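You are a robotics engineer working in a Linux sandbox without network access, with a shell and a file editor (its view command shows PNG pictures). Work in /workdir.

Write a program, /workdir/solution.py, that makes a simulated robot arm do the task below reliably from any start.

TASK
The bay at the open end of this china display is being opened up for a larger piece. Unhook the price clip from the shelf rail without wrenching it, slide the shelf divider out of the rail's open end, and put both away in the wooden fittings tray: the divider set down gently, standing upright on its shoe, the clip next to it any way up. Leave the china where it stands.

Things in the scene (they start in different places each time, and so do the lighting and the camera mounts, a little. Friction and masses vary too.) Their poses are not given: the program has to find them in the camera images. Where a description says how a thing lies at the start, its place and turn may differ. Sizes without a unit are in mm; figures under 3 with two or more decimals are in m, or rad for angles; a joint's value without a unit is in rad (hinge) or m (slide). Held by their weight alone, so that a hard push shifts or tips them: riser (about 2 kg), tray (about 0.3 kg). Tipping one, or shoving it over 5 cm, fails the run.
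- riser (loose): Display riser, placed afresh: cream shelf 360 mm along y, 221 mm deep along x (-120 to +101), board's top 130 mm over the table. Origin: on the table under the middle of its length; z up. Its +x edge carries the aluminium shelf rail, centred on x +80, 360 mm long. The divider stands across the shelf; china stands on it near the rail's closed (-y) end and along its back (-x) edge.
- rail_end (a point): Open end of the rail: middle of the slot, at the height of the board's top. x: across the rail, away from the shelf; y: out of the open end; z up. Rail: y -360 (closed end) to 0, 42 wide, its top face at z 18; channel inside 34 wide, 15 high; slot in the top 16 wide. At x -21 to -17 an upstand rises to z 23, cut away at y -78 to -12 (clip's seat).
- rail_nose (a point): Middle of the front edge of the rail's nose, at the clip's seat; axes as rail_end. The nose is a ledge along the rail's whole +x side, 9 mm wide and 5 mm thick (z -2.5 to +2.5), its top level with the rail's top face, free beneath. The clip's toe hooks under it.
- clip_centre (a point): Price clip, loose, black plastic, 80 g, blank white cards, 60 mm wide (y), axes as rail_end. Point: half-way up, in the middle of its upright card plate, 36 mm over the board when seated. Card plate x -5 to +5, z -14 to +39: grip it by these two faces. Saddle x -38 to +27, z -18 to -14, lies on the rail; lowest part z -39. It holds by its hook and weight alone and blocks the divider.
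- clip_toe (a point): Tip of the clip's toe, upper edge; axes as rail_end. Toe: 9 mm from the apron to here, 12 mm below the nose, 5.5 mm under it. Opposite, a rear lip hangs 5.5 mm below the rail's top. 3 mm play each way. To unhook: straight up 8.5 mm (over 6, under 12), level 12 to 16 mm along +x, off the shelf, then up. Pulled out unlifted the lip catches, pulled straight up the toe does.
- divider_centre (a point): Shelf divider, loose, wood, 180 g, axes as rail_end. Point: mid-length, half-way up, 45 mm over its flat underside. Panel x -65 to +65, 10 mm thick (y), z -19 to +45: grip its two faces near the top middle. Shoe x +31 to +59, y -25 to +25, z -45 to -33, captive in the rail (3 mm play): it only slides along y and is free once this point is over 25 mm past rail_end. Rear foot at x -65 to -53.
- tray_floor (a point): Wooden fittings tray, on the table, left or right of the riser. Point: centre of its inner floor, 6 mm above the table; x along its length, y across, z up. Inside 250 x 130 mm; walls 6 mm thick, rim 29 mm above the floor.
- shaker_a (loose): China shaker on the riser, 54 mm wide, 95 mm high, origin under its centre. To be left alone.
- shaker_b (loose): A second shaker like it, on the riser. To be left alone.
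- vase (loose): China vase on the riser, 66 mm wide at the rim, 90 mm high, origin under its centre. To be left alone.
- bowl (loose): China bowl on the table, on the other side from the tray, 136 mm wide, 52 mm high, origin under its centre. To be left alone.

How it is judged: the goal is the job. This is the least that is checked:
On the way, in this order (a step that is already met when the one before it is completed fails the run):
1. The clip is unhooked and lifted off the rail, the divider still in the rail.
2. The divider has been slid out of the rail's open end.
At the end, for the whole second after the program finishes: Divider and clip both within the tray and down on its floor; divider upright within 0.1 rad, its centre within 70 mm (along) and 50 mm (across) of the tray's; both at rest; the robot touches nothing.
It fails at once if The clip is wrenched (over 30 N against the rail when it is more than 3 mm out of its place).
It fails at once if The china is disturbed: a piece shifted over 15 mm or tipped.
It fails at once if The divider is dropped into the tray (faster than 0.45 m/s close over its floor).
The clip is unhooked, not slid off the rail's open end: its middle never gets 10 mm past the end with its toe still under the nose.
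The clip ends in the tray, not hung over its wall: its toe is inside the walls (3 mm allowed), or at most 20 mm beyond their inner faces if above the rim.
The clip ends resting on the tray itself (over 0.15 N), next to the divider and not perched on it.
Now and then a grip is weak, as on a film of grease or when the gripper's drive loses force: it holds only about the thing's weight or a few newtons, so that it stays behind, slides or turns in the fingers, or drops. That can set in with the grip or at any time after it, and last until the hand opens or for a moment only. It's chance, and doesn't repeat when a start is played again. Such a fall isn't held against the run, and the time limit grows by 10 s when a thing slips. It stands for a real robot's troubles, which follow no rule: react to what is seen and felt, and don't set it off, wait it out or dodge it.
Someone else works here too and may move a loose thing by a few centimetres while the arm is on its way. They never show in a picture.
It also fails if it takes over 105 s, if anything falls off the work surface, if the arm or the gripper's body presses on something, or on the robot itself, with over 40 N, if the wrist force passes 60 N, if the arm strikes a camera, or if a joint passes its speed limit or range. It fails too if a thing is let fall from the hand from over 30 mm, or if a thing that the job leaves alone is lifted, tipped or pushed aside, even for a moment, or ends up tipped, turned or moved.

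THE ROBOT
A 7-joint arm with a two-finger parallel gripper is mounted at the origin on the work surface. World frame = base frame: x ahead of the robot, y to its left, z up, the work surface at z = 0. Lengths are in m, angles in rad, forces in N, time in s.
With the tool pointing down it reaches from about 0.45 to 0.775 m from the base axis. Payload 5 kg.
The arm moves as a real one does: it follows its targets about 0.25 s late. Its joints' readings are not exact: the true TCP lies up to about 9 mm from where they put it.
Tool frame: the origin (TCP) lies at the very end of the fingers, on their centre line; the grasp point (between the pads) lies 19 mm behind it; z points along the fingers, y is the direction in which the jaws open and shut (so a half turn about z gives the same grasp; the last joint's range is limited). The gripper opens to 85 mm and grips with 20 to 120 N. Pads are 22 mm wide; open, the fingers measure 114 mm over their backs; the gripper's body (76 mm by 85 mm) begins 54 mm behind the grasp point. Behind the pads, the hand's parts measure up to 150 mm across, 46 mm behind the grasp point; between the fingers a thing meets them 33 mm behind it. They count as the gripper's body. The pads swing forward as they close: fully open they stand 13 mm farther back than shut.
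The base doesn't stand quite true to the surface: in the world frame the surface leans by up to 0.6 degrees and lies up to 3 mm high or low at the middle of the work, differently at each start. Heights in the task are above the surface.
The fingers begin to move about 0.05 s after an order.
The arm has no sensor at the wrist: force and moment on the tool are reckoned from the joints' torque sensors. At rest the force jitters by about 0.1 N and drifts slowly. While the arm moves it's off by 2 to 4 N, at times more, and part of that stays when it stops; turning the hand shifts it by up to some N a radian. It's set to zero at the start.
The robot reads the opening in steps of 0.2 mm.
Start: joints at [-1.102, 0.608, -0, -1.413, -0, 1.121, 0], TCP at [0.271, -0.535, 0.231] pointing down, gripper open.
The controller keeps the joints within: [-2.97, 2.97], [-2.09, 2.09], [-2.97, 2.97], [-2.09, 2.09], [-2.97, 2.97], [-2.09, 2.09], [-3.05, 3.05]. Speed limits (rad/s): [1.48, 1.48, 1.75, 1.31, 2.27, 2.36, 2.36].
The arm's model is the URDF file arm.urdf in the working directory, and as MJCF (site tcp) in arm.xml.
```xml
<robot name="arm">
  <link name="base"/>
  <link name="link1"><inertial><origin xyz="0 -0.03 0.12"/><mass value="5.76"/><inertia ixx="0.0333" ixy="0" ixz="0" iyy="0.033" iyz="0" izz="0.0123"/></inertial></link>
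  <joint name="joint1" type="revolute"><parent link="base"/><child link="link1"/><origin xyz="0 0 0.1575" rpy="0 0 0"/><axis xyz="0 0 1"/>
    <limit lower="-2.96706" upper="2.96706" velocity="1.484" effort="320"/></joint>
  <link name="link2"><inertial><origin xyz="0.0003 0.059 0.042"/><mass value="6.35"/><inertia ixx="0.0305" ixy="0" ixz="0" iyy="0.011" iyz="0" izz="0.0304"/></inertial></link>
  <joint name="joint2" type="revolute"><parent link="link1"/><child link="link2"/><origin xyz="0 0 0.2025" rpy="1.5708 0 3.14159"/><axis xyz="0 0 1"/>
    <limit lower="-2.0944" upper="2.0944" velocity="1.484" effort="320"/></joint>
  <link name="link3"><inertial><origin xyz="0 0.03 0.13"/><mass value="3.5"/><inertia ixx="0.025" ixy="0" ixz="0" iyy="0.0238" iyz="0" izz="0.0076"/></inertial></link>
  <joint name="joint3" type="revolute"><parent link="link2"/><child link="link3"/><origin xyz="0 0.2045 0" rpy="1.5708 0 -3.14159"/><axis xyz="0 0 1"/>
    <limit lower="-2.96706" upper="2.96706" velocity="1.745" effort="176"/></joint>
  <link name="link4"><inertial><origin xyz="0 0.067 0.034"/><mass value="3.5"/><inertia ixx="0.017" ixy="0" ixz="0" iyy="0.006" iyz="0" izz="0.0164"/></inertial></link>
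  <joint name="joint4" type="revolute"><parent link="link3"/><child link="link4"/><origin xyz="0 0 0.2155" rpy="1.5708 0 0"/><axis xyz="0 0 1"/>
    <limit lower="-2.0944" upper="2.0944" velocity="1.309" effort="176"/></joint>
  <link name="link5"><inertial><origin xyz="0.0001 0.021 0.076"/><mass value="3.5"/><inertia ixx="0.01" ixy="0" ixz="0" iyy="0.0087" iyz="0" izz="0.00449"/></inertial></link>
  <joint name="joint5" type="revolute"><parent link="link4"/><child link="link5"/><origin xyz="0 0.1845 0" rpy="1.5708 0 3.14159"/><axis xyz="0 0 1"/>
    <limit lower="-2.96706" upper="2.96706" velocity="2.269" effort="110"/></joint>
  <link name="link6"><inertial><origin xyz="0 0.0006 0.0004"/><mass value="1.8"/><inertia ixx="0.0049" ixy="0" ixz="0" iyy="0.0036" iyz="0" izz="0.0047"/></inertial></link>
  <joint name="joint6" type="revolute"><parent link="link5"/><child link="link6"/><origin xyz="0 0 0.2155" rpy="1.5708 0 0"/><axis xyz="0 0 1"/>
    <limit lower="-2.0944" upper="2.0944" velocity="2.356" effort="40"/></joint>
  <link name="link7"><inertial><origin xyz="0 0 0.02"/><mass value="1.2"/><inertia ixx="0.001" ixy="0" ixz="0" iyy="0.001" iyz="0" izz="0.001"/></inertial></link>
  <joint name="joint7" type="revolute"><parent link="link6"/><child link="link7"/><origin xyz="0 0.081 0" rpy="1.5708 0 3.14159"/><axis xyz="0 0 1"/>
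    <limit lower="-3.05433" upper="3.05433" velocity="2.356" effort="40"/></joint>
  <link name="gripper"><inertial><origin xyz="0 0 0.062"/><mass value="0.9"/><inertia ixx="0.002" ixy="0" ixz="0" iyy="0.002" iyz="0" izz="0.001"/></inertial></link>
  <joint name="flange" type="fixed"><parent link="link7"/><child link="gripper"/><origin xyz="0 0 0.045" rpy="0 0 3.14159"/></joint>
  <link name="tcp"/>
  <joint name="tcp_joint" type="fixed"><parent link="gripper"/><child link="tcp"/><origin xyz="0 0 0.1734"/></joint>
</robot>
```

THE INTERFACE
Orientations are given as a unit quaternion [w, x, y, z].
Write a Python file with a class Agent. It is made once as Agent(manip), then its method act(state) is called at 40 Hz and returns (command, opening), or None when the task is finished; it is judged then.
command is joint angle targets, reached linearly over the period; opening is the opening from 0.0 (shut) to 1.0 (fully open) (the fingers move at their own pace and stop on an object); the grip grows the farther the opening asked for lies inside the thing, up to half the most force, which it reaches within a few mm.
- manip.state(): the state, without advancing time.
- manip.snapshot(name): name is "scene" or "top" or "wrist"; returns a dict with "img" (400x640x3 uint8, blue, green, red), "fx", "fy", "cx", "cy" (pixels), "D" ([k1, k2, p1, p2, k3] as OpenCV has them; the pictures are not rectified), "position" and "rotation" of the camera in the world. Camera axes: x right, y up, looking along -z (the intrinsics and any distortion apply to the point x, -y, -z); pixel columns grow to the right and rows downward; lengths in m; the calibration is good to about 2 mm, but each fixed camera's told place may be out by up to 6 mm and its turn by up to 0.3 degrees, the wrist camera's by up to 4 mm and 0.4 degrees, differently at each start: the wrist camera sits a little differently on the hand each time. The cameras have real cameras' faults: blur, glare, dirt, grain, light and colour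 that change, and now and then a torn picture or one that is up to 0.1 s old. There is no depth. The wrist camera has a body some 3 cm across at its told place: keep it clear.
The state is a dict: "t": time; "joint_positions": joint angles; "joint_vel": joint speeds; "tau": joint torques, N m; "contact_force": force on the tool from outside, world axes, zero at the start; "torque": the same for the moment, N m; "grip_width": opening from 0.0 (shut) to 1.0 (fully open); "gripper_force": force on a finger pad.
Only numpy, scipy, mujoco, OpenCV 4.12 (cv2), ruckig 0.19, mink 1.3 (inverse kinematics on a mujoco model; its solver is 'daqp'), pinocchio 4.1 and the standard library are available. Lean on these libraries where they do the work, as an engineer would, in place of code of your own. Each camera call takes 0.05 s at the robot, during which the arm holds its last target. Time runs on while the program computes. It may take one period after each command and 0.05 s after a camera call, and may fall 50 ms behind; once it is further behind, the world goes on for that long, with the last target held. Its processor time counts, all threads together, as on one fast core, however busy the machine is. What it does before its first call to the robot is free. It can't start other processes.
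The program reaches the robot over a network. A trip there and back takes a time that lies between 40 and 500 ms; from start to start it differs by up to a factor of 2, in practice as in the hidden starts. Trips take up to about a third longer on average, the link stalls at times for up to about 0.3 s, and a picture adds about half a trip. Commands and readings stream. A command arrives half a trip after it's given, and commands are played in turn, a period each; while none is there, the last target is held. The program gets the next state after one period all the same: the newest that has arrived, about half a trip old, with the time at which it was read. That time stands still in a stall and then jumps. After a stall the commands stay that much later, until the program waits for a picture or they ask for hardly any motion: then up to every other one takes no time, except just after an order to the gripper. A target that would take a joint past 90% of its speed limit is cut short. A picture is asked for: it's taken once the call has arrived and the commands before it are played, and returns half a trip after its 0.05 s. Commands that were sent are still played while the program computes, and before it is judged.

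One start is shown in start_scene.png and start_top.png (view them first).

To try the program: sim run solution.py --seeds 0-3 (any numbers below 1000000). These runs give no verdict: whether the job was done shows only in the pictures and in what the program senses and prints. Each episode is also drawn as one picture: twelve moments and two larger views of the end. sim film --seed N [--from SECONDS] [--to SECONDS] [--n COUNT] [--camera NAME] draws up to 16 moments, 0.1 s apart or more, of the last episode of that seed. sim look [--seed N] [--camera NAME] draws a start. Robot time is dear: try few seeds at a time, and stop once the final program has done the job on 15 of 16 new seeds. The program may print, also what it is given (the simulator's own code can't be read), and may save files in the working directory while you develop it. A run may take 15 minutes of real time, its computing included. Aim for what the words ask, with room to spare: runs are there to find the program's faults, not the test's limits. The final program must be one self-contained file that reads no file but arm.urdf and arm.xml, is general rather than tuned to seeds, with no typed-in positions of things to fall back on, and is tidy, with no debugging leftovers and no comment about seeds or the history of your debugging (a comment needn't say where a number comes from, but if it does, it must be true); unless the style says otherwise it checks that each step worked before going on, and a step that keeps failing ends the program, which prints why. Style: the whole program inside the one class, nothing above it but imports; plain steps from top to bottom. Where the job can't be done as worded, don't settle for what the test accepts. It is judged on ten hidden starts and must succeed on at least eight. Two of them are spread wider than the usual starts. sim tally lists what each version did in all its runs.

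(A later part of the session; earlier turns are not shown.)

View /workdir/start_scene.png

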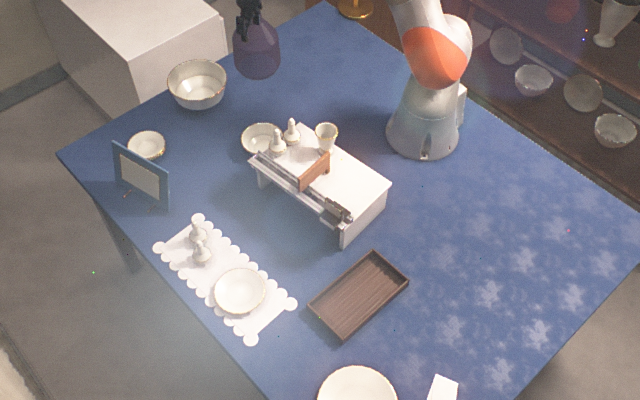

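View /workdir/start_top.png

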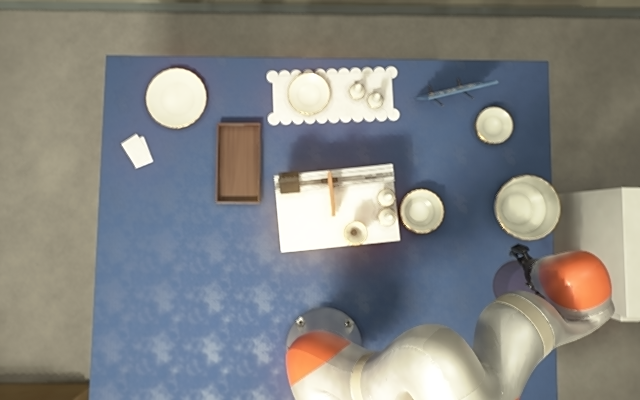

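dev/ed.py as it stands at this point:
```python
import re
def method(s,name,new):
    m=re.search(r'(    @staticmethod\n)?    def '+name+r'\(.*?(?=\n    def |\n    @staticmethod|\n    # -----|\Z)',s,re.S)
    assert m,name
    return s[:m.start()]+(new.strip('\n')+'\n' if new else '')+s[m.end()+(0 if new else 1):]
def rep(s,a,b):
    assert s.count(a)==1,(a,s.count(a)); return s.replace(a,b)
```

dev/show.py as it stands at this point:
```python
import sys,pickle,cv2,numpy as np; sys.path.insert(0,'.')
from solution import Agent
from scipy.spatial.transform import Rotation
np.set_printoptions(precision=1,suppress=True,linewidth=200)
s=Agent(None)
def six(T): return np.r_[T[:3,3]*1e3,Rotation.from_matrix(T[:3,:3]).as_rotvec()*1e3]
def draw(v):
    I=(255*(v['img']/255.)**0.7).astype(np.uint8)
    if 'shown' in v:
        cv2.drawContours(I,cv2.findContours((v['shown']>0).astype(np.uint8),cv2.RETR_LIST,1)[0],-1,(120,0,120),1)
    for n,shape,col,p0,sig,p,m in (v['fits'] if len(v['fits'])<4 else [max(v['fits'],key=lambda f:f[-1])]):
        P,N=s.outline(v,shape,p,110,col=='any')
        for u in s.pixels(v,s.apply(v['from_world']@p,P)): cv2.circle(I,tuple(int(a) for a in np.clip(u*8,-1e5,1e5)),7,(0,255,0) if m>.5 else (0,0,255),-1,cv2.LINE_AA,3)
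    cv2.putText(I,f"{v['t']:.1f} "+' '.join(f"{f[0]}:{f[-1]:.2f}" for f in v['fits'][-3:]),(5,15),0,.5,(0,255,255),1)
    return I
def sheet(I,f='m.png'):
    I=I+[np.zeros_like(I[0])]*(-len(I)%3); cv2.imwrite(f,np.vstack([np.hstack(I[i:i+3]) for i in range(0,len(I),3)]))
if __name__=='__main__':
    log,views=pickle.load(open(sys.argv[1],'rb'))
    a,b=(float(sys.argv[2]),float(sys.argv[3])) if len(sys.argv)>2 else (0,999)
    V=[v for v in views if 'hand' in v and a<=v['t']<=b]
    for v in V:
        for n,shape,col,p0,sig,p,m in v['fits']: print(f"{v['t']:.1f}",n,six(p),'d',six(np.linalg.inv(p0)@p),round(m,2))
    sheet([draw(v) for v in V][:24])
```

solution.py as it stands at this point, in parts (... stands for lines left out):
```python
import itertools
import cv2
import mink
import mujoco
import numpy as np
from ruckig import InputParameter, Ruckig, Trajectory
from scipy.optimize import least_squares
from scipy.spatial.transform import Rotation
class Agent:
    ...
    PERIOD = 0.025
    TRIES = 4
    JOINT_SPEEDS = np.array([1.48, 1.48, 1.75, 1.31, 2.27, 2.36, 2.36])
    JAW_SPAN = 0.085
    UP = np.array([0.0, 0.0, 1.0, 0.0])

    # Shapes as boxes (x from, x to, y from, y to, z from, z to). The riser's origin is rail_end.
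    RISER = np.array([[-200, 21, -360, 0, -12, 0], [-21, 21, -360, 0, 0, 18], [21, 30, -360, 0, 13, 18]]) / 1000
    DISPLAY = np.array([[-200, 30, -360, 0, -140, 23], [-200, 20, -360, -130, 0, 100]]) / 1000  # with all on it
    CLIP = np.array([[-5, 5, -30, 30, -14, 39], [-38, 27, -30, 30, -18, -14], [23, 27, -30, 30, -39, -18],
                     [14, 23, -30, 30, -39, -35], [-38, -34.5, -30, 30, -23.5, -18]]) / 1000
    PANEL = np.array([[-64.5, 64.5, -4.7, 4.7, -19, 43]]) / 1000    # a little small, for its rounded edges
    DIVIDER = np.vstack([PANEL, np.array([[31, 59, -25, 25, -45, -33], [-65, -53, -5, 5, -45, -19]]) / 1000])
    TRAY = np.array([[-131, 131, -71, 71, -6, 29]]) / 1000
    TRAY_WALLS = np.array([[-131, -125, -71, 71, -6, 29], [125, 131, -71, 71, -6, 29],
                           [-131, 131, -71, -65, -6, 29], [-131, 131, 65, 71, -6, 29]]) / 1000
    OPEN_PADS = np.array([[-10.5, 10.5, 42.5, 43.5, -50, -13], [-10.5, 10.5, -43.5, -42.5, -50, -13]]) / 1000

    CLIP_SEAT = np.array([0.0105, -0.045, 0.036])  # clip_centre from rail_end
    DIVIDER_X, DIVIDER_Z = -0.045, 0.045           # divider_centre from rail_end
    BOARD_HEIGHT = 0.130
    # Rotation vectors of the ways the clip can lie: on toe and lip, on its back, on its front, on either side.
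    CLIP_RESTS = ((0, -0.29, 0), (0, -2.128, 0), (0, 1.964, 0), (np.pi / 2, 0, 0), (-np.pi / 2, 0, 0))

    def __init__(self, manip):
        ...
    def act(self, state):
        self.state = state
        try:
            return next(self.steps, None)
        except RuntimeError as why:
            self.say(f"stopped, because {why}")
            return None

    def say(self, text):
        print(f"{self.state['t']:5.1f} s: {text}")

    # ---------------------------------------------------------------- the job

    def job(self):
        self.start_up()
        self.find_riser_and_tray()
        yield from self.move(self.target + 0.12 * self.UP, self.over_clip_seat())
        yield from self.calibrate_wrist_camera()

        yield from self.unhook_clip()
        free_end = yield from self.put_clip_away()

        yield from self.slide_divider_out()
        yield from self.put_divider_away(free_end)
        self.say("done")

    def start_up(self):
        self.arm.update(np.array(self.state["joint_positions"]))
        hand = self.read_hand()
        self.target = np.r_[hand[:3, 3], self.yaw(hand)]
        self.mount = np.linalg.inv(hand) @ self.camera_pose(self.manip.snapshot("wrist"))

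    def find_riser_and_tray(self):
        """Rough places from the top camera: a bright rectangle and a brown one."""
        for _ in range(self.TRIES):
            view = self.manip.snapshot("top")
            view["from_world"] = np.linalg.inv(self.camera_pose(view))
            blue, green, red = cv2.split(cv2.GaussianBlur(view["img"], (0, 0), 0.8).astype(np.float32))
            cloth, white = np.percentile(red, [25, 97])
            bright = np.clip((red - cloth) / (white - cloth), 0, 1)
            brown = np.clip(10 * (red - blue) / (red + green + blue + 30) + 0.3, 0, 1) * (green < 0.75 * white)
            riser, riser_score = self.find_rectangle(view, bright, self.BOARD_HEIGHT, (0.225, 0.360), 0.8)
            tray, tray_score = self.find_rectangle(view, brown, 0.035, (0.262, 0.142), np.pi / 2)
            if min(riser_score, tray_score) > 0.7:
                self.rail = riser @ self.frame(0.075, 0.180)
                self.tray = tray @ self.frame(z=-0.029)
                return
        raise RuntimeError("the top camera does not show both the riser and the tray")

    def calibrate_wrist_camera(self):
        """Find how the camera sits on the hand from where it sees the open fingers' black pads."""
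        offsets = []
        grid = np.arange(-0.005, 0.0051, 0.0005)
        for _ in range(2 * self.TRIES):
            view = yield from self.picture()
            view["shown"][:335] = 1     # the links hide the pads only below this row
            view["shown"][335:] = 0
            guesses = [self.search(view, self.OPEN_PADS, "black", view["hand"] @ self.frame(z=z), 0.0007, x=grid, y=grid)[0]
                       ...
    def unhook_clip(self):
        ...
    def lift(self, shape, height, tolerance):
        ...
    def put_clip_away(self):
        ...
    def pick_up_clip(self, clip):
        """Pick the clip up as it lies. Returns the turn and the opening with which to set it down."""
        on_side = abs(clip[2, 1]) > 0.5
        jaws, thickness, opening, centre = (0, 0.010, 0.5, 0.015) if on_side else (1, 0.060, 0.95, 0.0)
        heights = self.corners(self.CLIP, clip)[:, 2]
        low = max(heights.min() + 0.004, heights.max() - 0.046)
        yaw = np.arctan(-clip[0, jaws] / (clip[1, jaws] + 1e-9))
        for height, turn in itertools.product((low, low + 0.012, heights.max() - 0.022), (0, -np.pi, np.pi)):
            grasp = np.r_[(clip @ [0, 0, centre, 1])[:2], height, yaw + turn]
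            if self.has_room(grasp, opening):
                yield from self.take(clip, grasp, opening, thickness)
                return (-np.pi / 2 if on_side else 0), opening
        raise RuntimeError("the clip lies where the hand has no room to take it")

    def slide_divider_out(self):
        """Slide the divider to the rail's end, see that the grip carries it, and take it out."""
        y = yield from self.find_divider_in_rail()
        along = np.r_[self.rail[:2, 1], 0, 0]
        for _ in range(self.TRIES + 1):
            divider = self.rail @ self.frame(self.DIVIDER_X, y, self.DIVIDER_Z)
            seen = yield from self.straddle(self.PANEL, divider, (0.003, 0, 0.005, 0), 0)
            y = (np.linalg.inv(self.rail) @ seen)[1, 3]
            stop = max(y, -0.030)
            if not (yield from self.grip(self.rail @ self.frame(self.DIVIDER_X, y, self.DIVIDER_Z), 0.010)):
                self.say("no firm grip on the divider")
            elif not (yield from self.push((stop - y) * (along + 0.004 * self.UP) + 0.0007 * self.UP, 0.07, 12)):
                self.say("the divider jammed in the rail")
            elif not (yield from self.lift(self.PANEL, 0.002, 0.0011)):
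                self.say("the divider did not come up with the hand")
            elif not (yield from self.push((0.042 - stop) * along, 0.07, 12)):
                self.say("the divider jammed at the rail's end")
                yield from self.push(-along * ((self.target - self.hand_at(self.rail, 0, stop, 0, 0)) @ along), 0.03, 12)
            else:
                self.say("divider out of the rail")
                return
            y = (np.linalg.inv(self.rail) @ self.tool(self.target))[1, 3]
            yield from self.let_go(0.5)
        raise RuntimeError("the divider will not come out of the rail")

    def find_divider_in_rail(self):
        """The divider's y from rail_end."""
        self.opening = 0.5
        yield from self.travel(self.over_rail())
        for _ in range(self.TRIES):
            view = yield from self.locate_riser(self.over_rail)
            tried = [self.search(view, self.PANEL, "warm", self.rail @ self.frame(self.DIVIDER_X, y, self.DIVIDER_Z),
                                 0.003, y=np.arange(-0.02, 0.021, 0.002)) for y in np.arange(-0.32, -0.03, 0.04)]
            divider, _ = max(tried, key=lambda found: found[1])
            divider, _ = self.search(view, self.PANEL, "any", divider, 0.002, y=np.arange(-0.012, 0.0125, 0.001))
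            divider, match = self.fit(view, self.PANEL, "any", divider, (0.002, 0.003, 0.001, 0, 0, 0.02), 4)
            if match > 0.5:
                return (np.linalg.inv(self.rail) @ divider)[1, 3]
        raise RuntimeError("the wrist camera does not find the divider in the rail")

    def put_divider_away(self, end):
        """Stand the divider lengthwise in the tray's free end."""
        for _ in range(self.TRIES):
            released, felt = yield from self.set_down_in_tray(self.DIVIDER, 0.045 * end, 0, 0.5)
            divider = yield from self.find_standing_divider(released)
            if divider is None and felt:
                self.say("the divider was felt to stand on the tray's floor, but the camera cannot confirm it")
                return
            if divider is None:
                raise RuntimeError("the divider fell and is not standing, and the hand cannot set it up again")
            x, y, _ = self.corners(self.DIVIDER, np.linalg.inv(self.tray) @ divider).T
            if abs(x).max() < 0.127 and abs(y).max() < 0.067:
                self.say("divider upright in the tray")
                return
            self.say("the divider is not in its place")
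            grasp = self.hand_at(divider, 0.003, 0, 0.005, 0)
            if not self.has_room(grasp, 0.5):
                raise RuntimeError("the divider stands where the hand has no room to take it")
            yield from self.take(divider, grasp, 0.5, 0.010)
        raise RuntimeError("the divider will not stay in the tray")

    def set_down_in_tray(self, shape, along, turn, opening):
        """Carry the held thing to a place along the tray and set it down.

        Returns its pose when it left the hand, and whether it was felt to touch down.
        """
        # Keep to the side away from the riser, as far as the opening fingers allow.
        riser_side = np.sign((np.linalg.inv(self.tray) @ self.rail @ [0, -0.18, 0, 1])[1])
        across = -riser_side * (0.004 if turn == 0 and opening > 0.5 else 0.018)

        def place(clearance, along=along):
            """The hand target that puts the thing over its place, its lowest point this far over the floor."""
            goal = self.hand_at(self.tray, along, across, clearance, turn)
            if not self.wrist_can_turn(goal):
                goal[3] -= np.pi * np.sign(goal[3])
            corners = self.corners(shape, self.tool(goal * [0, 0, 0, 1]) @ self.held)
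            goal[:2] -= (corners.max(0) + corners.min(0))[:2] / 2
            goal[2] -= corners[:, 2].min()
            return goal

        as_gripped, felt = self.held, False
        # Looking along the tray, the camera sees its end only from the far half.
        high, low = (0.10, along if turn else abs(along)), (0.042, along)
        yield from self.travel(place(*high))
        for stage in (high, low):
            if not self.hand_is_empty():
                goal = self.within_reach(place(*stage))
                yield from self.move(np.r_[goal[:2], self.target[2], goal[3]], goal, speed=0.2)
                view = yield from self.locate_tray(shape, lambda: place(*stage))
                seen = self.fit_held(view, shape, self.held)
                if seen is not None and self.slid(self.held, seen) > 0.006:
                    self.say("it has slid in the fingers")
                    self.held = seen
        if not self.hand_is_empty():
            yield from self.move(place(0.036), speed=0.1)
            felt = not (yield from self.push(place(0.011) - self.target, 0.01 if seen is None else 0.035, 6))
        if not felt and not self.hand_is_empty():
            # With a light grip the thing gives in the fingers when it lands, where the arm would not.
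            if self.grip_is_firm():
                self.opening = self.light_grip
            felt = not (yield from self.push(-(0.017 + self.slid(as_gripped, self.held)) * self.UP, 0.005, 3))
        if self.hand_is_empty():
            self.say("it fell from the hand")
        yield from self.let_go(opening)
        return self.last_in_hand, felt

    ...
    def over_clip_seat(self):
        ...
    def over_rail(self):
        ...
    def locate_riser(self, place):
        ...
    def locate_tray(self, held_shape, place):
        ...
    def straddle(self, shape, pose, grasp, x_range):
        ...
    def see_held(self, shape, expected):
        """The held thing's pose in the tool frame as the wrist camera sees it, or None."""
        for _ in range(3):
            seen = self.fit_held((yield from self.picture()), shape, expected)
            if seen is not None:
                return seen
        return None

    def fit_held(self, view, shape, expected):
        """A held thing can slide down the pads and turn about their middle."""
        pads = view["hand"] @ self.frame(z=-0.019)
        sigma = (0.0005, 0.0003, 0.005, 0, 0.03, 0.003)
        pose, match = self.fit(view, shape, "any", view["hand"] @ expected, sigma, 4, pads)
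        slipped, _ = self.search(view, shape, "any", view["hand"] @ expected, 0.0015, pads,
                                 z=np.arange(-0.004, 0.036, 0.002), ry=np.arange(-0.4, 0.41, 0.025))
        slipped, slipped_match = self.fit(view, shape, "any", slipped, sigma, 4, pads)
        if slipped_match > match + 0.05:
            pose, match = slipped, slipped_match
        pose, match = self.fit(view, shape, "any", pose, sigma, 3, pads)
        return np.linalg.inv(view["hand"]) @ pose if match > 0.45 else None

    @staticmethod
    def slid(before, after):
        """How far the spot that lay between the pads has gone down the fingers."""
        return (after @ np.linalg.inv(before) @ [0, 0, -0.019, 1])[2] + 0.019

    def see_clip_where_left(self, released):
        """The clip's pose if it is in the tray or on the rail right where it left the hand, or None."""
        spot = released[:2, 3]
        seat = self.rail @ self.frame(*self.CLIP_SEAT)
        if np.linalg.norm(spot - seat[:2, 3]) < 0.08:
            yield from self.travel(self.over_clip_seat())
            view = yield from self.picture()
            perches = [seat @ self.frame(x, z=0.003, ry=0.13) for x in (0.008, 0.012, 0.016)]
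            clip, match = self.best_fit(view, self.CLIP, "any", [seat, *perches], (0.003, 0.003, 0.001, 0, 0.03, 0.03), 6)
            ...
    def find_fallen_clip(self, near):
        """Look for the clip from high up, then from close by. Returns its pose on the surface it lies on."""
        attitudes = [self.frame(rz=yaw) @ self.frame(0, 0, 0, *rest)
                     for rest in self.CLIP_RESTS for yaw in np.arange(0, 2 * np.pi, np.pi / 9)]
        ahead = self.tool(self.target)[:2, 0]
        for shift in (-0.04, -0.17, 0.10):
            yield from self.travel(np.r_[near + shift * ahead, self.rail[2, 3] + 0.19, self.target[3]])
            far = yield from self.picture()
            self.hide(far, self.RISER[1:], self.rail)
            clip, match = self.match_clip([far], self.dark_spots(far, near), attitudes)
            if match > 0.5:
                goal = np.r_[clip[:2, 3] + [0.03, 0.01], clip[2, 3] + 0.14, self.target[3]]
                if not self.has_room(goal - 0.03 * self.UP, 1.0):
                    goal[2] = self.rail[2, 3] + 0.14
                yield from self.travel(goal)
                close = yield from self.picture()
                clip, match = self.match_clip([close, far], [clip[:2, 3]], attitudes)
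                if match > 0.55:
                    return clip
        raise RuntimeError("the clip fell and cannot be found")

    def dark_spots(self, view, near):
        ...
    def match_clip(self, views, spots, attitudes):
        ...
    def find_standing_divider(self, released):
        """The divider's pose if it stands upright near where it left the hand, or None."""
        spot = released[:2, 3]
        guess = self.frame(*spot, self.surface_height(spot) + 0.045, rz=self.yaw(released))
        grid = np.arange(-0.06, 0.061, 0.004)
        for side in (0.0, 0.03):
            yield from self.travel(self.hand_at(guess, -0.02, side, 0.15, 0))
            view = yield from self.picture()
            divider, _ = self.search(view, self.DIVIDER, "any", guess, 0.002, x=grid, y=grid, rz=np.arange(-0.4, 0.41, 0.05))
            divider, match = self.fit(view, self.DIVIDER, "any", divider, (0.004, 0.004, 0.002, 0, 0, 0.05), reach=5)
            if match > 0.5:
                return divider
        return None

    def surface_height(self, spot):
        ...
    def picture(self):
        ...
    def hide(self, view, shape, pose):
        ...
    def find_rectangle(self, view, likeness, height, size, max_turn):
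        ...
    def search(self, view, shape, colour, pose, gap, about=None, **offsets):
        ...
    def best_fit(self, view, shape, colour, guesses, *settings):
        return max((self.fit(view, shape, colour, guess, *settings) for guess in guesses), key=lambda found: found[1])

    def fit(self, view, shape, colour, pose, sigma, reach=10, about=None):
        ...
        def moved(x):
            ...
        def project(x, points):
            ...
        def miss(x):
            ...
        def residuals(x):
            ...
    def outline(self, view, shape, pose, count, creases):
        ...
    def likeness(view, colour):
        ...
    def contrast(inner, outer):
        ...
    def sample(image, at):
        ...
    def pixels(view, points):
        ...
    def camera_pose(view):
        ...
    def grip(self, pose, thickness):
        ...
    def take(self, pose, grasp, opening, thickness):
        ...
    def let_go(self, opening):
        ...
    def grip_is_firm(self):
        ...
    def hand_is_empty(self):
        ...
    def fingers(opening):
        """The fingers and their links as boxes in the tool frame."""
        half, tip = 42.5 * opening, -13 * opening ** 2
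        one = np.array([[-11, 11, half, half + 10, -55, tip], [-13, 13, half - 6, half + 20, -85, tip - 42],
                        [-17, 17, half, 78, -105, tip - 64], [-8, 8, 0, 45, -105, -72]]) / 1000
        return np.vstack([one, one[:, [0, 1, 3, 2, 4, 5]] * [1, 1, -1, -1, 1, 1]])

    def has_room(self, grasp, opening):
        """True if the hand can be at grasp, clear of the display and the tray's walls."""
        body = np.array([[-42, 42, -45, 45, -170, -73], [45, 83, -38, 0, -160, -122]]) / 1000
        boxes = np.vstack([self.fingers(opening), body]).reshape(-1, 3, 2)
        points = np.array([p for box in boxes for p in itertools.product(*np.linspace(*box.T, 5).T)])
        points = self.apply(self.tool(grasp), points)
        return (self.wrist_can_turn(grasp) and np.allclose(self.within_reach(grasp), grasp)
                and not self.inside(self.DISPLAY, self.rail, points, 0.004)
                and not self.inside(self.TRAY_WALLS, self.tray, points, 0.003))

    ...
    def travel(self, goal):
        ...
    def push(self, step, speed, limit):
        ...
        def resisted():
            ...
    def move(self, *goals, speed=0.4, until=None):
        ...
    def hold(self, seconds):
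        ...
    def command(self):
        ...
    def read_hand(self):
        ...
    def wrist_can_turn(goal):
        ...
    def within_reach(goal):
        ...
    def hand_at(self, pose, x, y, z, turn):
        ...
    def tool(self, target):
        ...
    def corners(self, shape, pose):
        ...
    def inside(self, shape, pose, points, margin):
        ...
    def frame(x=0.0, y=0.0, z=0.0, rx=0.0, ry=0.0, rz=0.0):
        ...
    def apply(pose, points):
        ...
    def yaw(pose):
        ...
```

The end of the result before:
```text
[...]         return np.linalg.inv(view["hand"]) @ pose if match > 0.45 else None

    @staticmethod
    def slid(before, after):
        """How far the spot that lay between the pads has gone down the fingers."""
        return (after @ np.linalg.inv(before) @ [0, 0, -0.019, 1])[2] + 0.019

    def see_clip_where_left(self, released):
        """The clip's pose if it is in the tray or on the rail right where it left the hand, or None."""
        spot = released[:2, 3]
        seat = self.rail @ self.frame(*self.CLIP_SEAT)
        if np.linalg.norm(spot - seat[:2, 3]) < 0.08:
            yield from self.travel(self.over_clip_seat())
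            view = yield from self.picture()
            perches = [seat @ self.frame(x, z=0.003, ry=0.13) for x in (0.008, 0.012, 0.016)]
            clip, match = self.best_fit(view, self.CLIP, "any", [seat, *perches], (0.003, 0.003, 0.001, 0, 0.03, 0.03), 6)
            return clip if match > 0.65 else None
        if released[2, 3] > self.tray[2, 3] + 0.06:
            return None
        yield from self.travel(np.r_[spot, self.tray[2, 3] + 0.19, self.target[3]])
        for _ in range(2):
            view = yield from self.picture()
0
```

```bash
cd /workdir; python - <<'E'
import sys; sys.path.insert(0,'dev')
from ed import *
s=open('solution.py').read()
a=s.index("        as_gripped, felt = self.held, False"); b=s.index("        if self.hand_is_empty():\n            self.say(\"it fell")
s=s[:a]+'''        def overhang(held):
            return self.corners(shape, held)[:, 2].max()

        as_gripped, felt = self.held, False
        # Looking along the tray, the camera sees its end only from the far half.
        high, low = (0.10, along if turn else abs(along)), (0.042, along)
        yield from self.travel(place(*high))
        for stage in (high, low):
            if not self.hand_is_empty():
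                goal = self.within_reach(place(*stage))
                yield from self.move(np.r_[goal[:2], self.target[2], goal[3]], goal, speed=0.2)
                view = yield from self.locate_tray(shape, lambda: place(*stage))
                seen = self.fit_held(view, shape, self.held)
                if seen is not None and overhang(seen) > overhang(self.held) + 0.007:
                    self.say("it has slipped in the fingers")
                    self.held = seen
        if not self.hand_is_empty():
            yield from self.move(place(0.036), speed=0.1)
            yield from self.push(place(0.011) - self.target, 0.01 if seen is None else 0.035, 6)
        if not self.hand_is_empty():
            # With a light grip the thing gives in the fingers and lands flat, where the arm would not give.
            if self.grip_is_firm():
                self.opening = self.light_grip
            lowest = place(overhang(as_gripped) - overhang(self.held) - 0.006)
            felt = not (yield from self.push((lowest - self.target) * self.UP, 0.005, 3))
'''+s[b:]
s=rep(s,'''            stop = max(y, -0.030)
''','''            stop = max(y, -0.030)
            # The shoe rides just off the channel's floor, rising a little in case the shelf leans.
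            slide = (stop - y) * (along + 0.004 * self.UP) + 0.0007 * self.UP
''')
s=rep(s,"self.push((stop - y) * (along + 0.004 * self.UP) + 0.0007 * self.UP, 0.07, 12)","self.push(slide, 0.07, 12)")
open('solution.py','w').write(s)
E
sim run solution.py --seeds 103,105,112,116,119,121
```

```text
seed 103: ran (36.59 s, 2.8 s of it while the program computed)
  peaks (forces smoothed over 0.04 s; joint_speed as a share of its limit): {'wrist_N': 19.28, 'joint_speed': 0.75}; upsets: ['tray was moved 18 mm at 17.5 s']
  printed:
     15.3 s: clip unhooked
     29.7 s: clip in the tray
     34.9 s: stopped, because the wrist camera does not find the divider in the rail
seed 105: ran (53.34 s, 3.03 s of it while the program computed)
  peaks (forces smoothed over 0.04 s; joint_speed as a share of its limit): {'wrist_N': 23.08, 'joint_speed': 0.74}; upsets: ['tray was moved 29 mm at 17.6 s']
  printed:
     15.1 s: clip unhooked
     26.4 s: clip in the tray
     40.1 s: divider out of the rail
     51.3 s: divider upright in the tray
     51.3 s: done
seed 112: ran (58.54 s, 3.82 s of it while the program computed)
  peaks (forces smoothed over 0.04 s; joint_speed as a share of its limit): {'wrist_N': 18.42, 'joint_speed': 0.71}
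  printed:
     15.0 s: clip unhooked
     29.3 s: clip in the tray
     41.8 s: divider out of the rail
     56.3 s: divider upright in the tray
     56.3 s: done
seed 116: ran (53.41 s, 2.96 s of it while the program computed)
  peaks (forces smoothed over 0.04 s; joint_speed as a share of its limit): {'wrist_N': 20.72, 'joint_speed': 0.75}
  printed:
     14.6 s: clip unhooked
     26.4 s: clip in the tray
     39.6 s: divider out of the rail
     51.2 s: divider upright in the tray
     51.2 s: done
seed 119: ran (59.29 s, 3.99 s of it while the program computed)
  peaks (forces smoothed over 0.04 s; joint_speed as a share of its limit): {'wrist_N': 21.83, 'joint_speed': 0.58}; upsets: ['tray was moved 27 mm at 19.1 s']
  printed:
     15.0 s: clip unhooked
     30.7 s: clip in the tray
     43.1 s: divider out of the rail
     57.2 s: divider upright in the tray
     57.2 s: done
seed 121: ran (54.2 s, 2.27 s of it while the program computed)
  peaks (forces smoothed over 0.04 s; joint_speed as a share of its limit): {'wrist_N': 17.82, 'joint_speed': 0.55}; upsets: ['tray was moved 15 mm at 18.2 s']
  printed:
     14.2 s: clip unhooked
     26.8 s: clip in the tray
     40.1 s: divider out of the rail
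     52.2 s: divider upright in the tray
     52.2 s: done
seed 103 drawn, picture: /workdir/pics/film_29_103.png
seed 105 drawn, picture: /workdir/pics/film_29_105.png
seed 112 drawn, picture: /workdir/pics/film_29_112.png
seed 116 drawn, picture: /workdir/pics/film_29_116.png
seed 119 drawn, picture: /workdir/pics/film_29_119.png
seed 121 drawn, picture: /workdir/pics/film_29_121.png
6 run
```

```bash
cd /workdir; cat solution.py dev/shim.py > dev/run.py; sim run dev/run.py --seeds 103; f=$(ls -t data/r_* | head -1); python dev/show.py $f 4 45 | grep -v "PADS\|CLIP"; python dev/show.py $f 30 45 >/dev/null
```

View /workdir/m.png

```text
seed 103: ran (36.26 s, 2.8 s of it while the program computed)
  peaks (forces smoothed over 0.04 s; joint_speed as a share of its limit): {'wrist_N': 18.86, 'joint_speed': 0.75}; upsets: ['tray was moved 18 mm at 17.5 s']
  printed:
     15.3 clip unhooked   [ -0.3 -0.5]
     29.5 clip in the tray   [ rel z4.4 g7 Fmax19]
     34.5 stopped, because the wrist camera does not find the divider in the rail   []
    file data/r_1799221315_4098.pkl trip 0.14
seed 103 drawn, picture: /workdir/pics/film_30_103.png
1 run
5.8 RISER [614.8 112.7 123.6   0.    0.   97.4] d [-0.6  4.7 -6.4  0.   0.  15.4] 0.87
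5.8 RISER [614.8 112.7 123.6   0.    0.   97.3] d [ -0.6  -1.3  -6.4   0.    0.  -20.7] 0.87
19.1 TRAY [ 477.7  425.8   -2.4    0.     0.  -114.9] d [ 2.7 -1.7 -8.4  0.   0.   3.9] 0.93
20.6 TRAY [ 479.3  425.3   -4.6    0.     0.  -115.1] d [ 1.7 -0.3 -2.2  0.   0.  -0.2] 0.88
22.6 TRAY [ 476.7  425.4   -4.8    0.     0.  -114.2] d [ 3.4  5.8 -0.3  0.   0.   0.9] 0.81
33.3 RISER [614.4 110.9 122.9   0.    0.   98. ] d [-0.6  4.2 -0.7  0.   0.  18.6] 0.82
33.3 RISER [614.4 110.9 122.9   0.    0.   98. ] d [-6.5 -1.9 -0.7  0.   0.  18.6] 0.82
33.3 PANEL [572.3  75.6 167.7   0.    0.   94.9] d [-0.3  1.  -0.2  0.   0.  -3.1] 0.34
33.8 RISER [614.4 110.8 122.9   0.    0.   97.4] d [-6.  -0.2 -0.   0.   0.  17.4] 0.81
33.8 RISER [614.4 110.8 122.9   0.    0.   97.4] d [-6.  -0.2 -0.   0.   0.  17.4] 0.81
33.8 PANEL [572.3  75.6 167.6   0.    0.   96.2] d [-0.4  1.1 -0.3  0.   0.  -1.2] 0.33
34.3 RISER [614.4 110.8 122.9   0.    0.   97.4] d [-6.  -0.1 -0.   0.   0.  18. ] 0.81
34.3 RISER [614.4 110.8 122.9   0.    0.   97.4] d [-6.  -0.1 -0.   0.   0.  18. ] 0.81
34.3 PANEL [572.2  75.6 167.6   0.    0.   96. ] d [-0.4  1.1 -0.3  0.   0.  -1.5] 0.33
34.8 RISER [614.4 110.9 122.8   0.    0.   97.6] d [-6.  -0.1 -0.1  0.   0.  18.2] 0.79
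34.8 RISER [614.4 110.9 122.8   0.    0.   97.6] d [-6.  -0.1 -0.1  0.   0.  18.2] 0.79
34.8 PANEL [572.2  75.6 167.5   0.    0.   95.8] d [-0.4  1.1 -0.3  0.   0.  -1.8] 0.33
```

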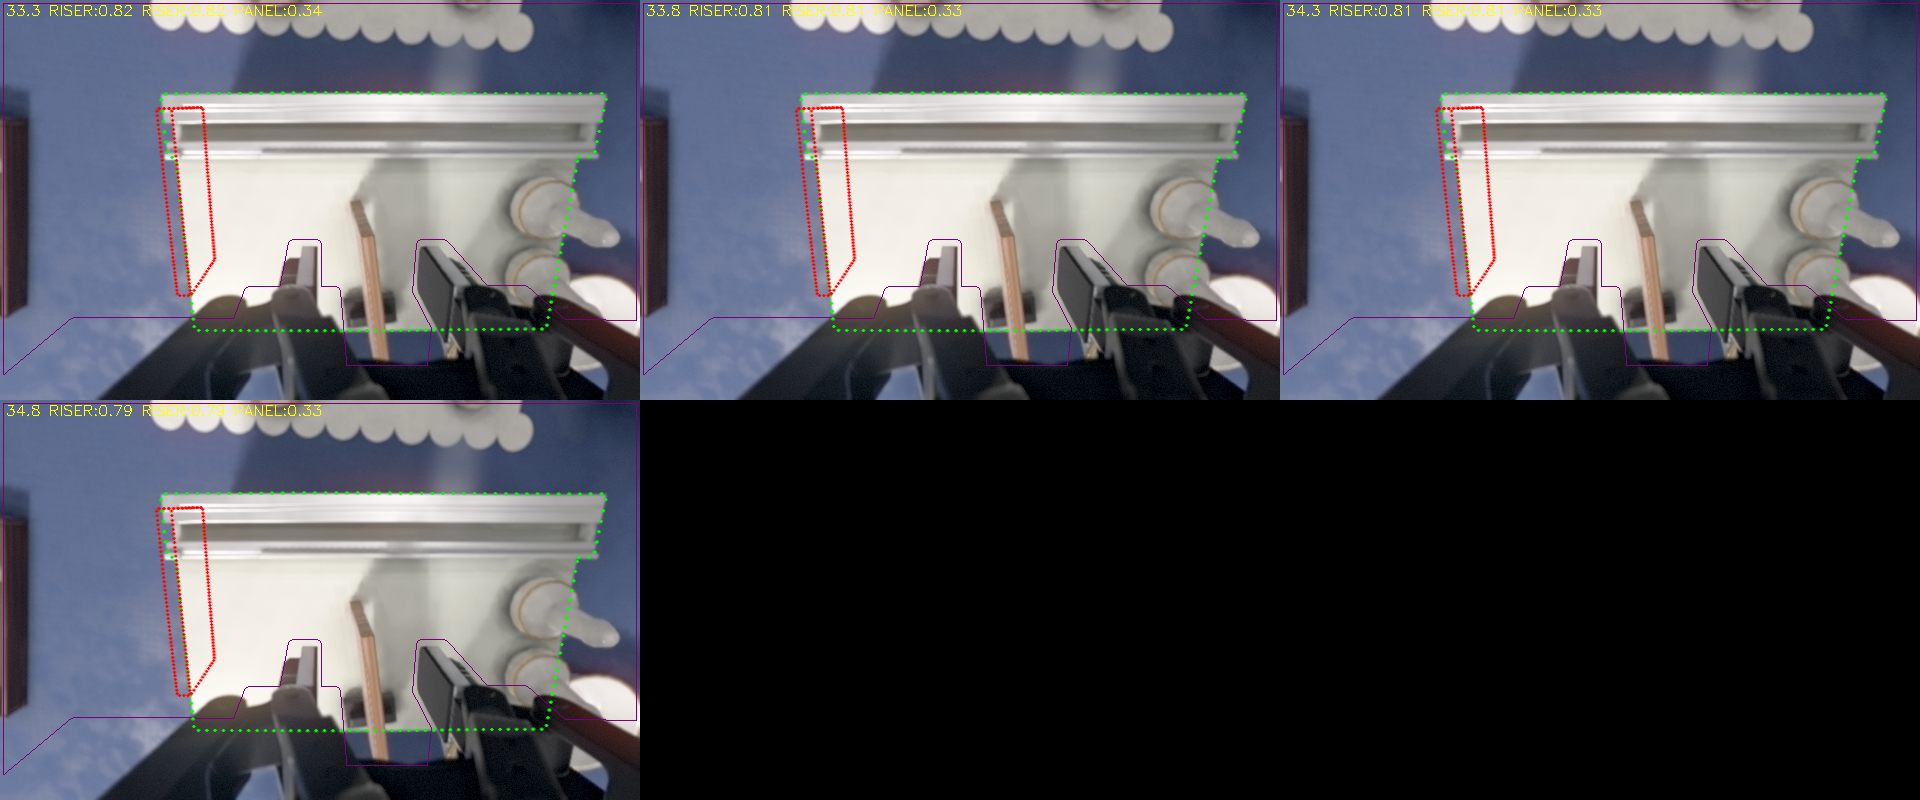

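```bash
cd /workdir; sim film --seed 103 --from 0 --to 6 --n 8 --camera scene; sim look --seed 103 --camera scene; python - <<'E'
import pickle,glob,cv2,numpy as np,os
log,v=pickle.load(open('data/r_1799221315_4098.pkl','rb'))
t=[x for x in v if x['name']=='top'][0]['img']; sc=cv2.imread(max(glob.glob('pics/look_*'),key=os.path.getmtime))
cv2.imwrite('m.png',np.hstack([cv2.resize(t[90:230,260:440],(900,700),interpolation=2),cv2.resize(sc[90:265,190:415],(900,700),interpolation=2)]))
E
```

View /workdir/m.png

```text
picture: /workdir/pics/part_0_103.png
picture: /workdir/pics/look_35.png
```

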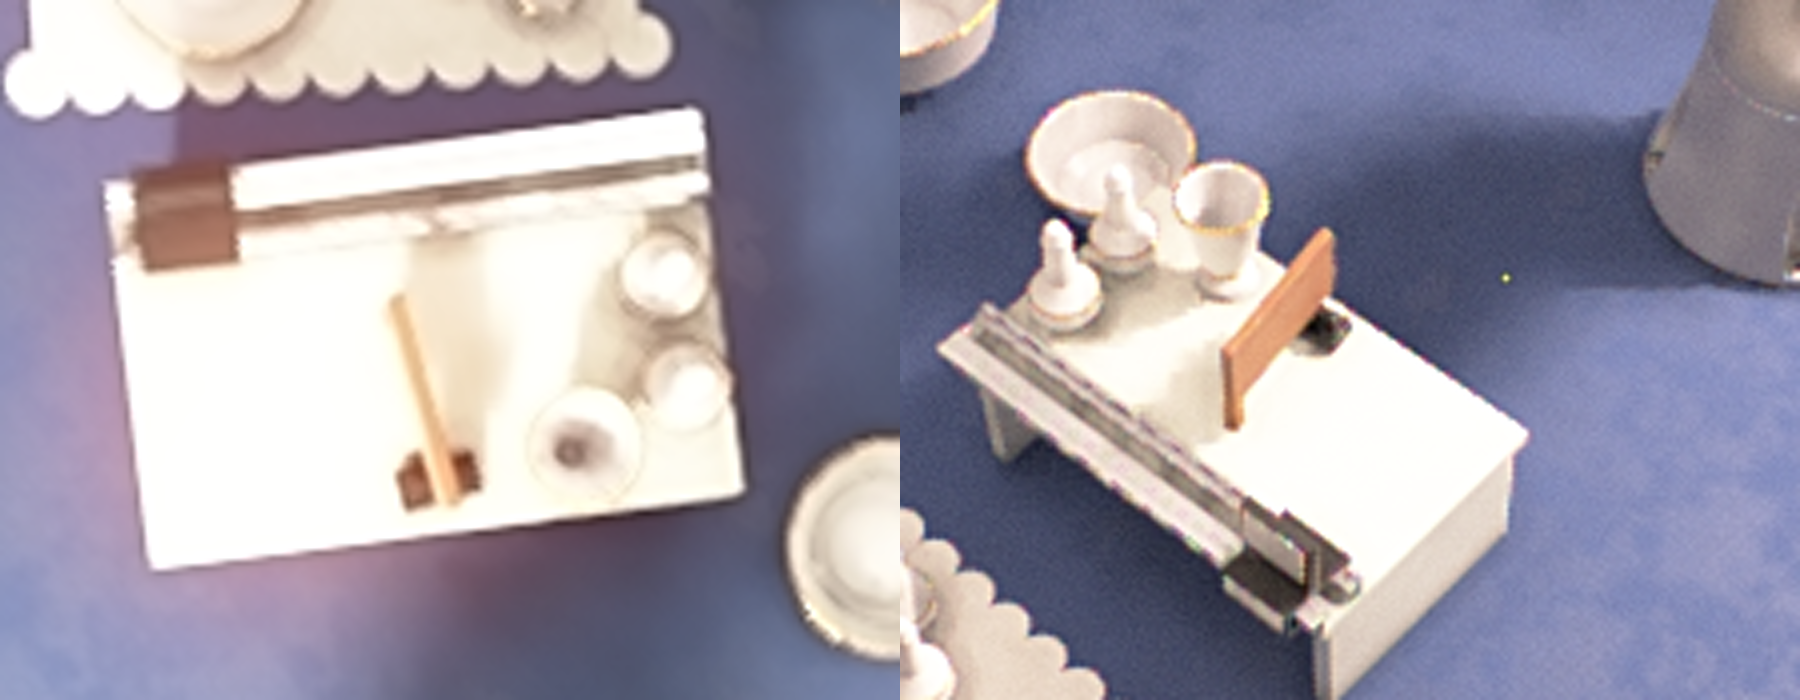

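```bash
cd /workdir; rm -f pics/look_*; for s in $(seq 500 559); do sim look --seed $s --camera top >/dev/null; done
python - <<'E'
import glob,cv2,numpy as np,os
F=sorted(glob.glob('pics/look_*'),key=os.path.getmtime); I=[]
for k,f in enumerate(F):
    im=cv2.imread(f)[100:270,215:425].copy(); cv2.putText(im,str(500+k),(2,165),0,.45,(0,255,255),1); I.append(im)
cv2.imwrite('m.png',np.vstack([np.hstack(I[i:i+10]) for i in range(0,60,10)]))
E
```

View /workdir/m.png

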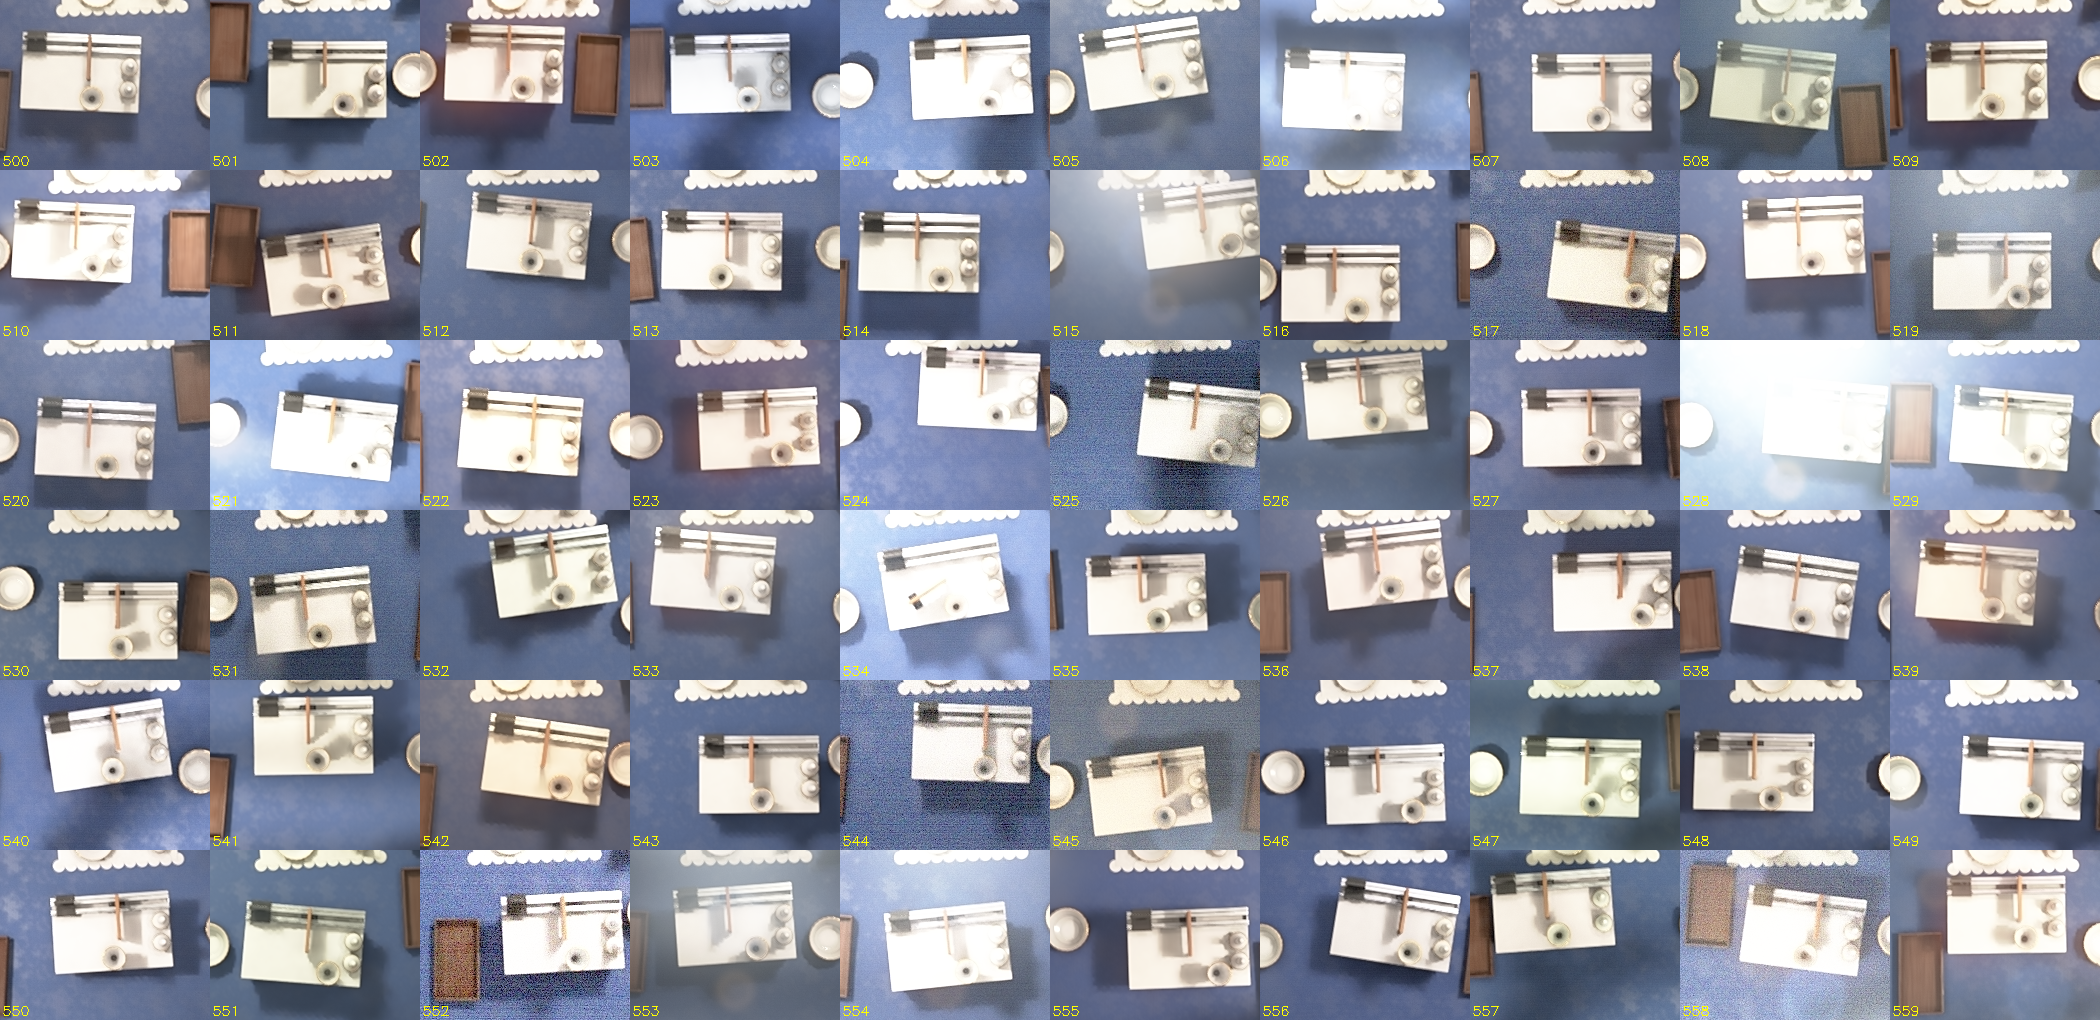

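```bash
cd /workdir; python - <<'E'
import sys; sys.path.insert(0,'dev')
from ed import *
s=open('solution.py').read()
s=method(s,'find_riser_and_tray','''
    def find_riser_and_tray(self):
        """Rough places from a fixed camera: a bright rectangle and a brown one. The scene camera is the second choice."""
        risers, trays = [], []
        for camera in ("top", "scene"):
            view = self.manip.snapshot(camera)
            view["from_world"] = np.linalg.inv(self.camera_pose(view))
            blue, green, red = cv2.split(cv2.GaussianBlur(view["img"], (0, 0), 0.8).astype(np.float32))
            cloth, white = np.percentile(red, [25, 97])
            bright = np.clip((red - cloth) / (white - cloth), 0, 1)
            brown = np.clip(10 * (red - blue) / (red + green + blue + 30) + 0.3, 0, 1) * (green < 0.75 * white)
            risers.append(self.find_rectangle(view, bright, self.BOARD_HEIGHT, (0.225, 0.360), 0.8))
            trays.append(self.find_rectangle(view, brown, 0.035, (0.262, 0.142), np.pi / 2))
            (riser, riser_score), (tray, tray_score) = self.best(risers), self.best(trays)
            if riser_score > 1.2 and tray_score > 1.5:
                break
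        if min(riser_score, tray_score) < 0.7:
            raise RuntimeError("the fixed cameras do not show both the riser and the tray")
        self.rail = riser @ self.frame(0.075, 0.180)
        self.tray = tray @ self.frame(z=-0.029)
''')
s=rep(s,"return max((self.fit(view, shape, colour, guess, *settings) for guess in guesses), key=lambda found: found[1])",
 "return self.best(self.fit(view, shape, colour, guess, *settings) for guess in guesses)\n\n    @staticmethod\n    def best(found):\n        \"\"\"Of several (pose, score), the one with the highest score.\"\"\"\n        return max(found, key=lambda pair: pair[1])")
s=rep(s,"divider, _ = max(tried, key=lambda found: found[1])","divider, _ = self.best(tried)")
s=rep(s,'''        yield from self.slide_divider_out()
''','''        y = yield from self.find_divider_in_rail()
        if y is None:
            divider = yield from self.find_divider_on_shelf()
            self.say("the divider stands loose on the shelf, so it cannot be slid out of the rail; taking it from there")
            yield from self.pick_up_divider(divider)
        else:
            yield from self.slide_divider_out(y)
''')
s=rep(s,'''    def slide_divider_out(self):
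        """Slide the divider to the rail's end, see that the grip carries it, and take it out."""
        y = yield from self.find_divider_in_rail()
''','''    def slide_divider_out(self, y):
        """Slide the divider from y to the rail's end, see that the grip carries it, and take it out."""
''')
s=rep(s,'"""The divider\'s y from rail_end."""','"""The divider\'s y from rail_end, or None."""')
s=rep(s,'''        raise RuntimeError("the wrist camera does not find the divider in the rail")
''','''        return None

    def find_divider_on_shelf(self):
        """The pose of a divider that stands on the board, turned any way."""
        middle = self.rail @ self.frame(-0.1, -0.16, self.DIVIDER_Z)
        top_face = np.c_[self.PANEL[:, :4], self.PANEL[:, 5] - 0.001, self.PANEL[:, 5]]
        near = np.arange(-0.012, 0.0125, 0.002)
        for side in (0.0, 0.04):
            yield from self.travel(self.hand_at(middle, -0.03, side, 0.15, 0))
            view = yield from self.picture()
            rough, _ = self.best(self.search(view, top_face, "warm", middle @ self.frame(rz=yaw), 0.003, middle,
                                             x=np.arange(-0.06, 0.061, 0.004), y=np.arange(-0.12, 0.121, 0.004))
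                                 for yaw in np.arange(0, np.pi, 0.07))
            guesses = [self.search(view, self.DIVIDER, "any", rough @ self.frame(rz=turn), 0.002, x=near, y=near, rz=5 * near)[0]
                       for turn in (0, np.pi)]
            divider, match = self.best_fit(view, self.DIVIDER, "any", guesses, (0.003, 0.003, 0.001, 0, 0, 0.03), 4)
            if match > 0.6:
                return divider
        raise RuntimeError("the wrist camera finds the divider neither in the rail nor on the shelf")

    def pick_up_divider(self, divider):
        """Take a divider that stands free."""
        for x in (0.003, -0.012, 0.018):
            grasp = self.hand_at(divider, x, 0, 0.010, 0)
            grasp[3] = np.arctan(np.tan(grasp[3]))
            if self.has_room(grasp, 0.4, self.DISPLAY):
                yield from self.take(divider, grasp, 0.4, 0.010)
                return
        raise RuntimeError("the divider stands where the hand has no room to take it")
''')
s=rep(s,'''            grasp = self.hand_at(divider, 0.003, 0, 0.005, 0)
            if not self.has_room(grasp, 0.5):
                raise RuntimeError("the divider stands where the hand has no room to take it")
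            yield from self.take(divider, grasp, 0.5, 0.010)
''','''            yield from self.pick_up_divider(divider)
''')
s=rep(s,"    DISPLAY = np.array([[-200, 30, -360, 0, -140, 23], [-200, 20, -360, -130, 0, 100]]) / 1000  # with all on it\n","")
s=rep(s,"    CLIP_SEAT =",'''    # Where the hand may not go: the riser and the strips where china stands, without and with the divider's stretch.
    DISPLAY = np.array([[-200, 30, -360, 0, -140, 23], [-200, -130, -360, -135, 0, 90], [-200, 0, -360, -290, 0, 95]]) / 1000
    FULL_DISPLAY = np.vstack([DISPLAY, np.array([-130, 20, -290, -130, 0, 90]) / 1000])

    CLIP_SEAT =''')
s=rep(s,"self.has_room(grasp, opening):","self.has_room(grasp, opening, self.FULL_DISPLAY):")
s=rep(s,"self.has_room(goal - 0.03 * self.UP, 1.0)","self.has_room(goal - 0.03 * self.UP, 1.0, self.FULL_DISPLAY)")
s=rep(s,"def has_room(self, grasp, opening):","def has_room(self, grasp, opening, display):")
s=rep(s,"self.inside(self.DISPLAY, self.rail","self.inside(display, self.rail")
s=rep(s,'''            yield from self.travel(self.hand_at(guess, -0.02, side, 0.15, 0))
''','''            yield from self.travel(np.r_[guess[:3, 3] + [-0.02, side, 0.15], self.target[3]])
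''')
open('solution.py','w').write(s)
E
sed -i 's/for sh,p/for sh,p/' dev/show.py
python - <<'E'
import sys,glob,os; sys.path.insert(0,'dev')
from show import *
c=[v for v in pickle.load(open('data/r_1799220027_4180.pkl','rb'))[1] if v['name']=='top'][0]
class M: snapshot=staticmethod(lambda n:c)
s.manip=M; fr=s.find_rectangle; sc=[]
def f2(*a): r=fr(*a); sc.append(r[1]); return r
s.find_rectangle=f2
for k,f in enumerate(sorted(glob.glob('pics/look_*'),key=os.path.getmtime)):
    c['img']=cv2.imread(f); sc.clear()
    try: s.find_riser_and_tray()
    except RuntimeError: print('fail')
    if len(sc)>2 or sc[0]<1.3: print(500+k,np.round(sc[:2],2).tolist(),six(s.rail),six(s.tray))
for f in sorted(glob.glob('data/p0*'))+glob.glob('data/p1*'):
    d=pickle.load(open(f,'rb')); cs=[d[0]['top'],d[0]['scene']] if 'p0' in f else d[1][:2]
    for c in cs: sc.clear(); s.find_riser_and_tray(); print(np.round(sc[:2],2).tolist(),six(s.rail),six(s.tray))
E
```

```text
515 [1.2000000476837158, 1.4299999475479126] [654.7  60.7 130.    0.    0.  100. ] [ 455.5 -414.5    6.     0.     0.   -10.8]
528 [1.3799999952316284, 1.059999942779541] [600.7  67.2 130.    0.    0.  -80. ] [ 398.  -378.7    6.     0.     0.   -70.8]
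fail
529 [1.6699999570846558, 0.4699999988079071] [600.7  67.2 130.    0.    0.  -80. ] [ 398.  -378.7    6.     0.     0.   -70.8]
[1.6699999570846558, 2.119999885559082] [571.  219.1 130.    0.    0.  160. ] [ 536.1 -268.2    6.     0.     0.   -70.8]
[1.2100000381469727, 1.4800000190734863] [576.7 215.  130.    0.    0.  160. ] [ 547.  -275.5    6.     0.     0.   -10.8]
[1.4800000190734863, 2.2899999618530273] [ 647.6  115.5  130.     0.     0.  -140. ] [ 463.  -351.1    6.     0.     0.   109.2]
[1.2699999809265137, 1.350000023841858] [ 650.5  163.4  130.     0.     0.  -200. ] [ 452.5 -357.8    6.     0.     0.    49.2]
[1.6699999570846558, 2.119999885559082] [571.  219.1 130.    0.    0.  160. ] [ 536.1 -268.2    6.     0.     0.   -70.8]
[1.2000000476837158, 1.4800000190734863] [576.7 215.  130.    0.    0.  160. ] [ 547.  -275.5    6.     0.     0.   -10.8]
```

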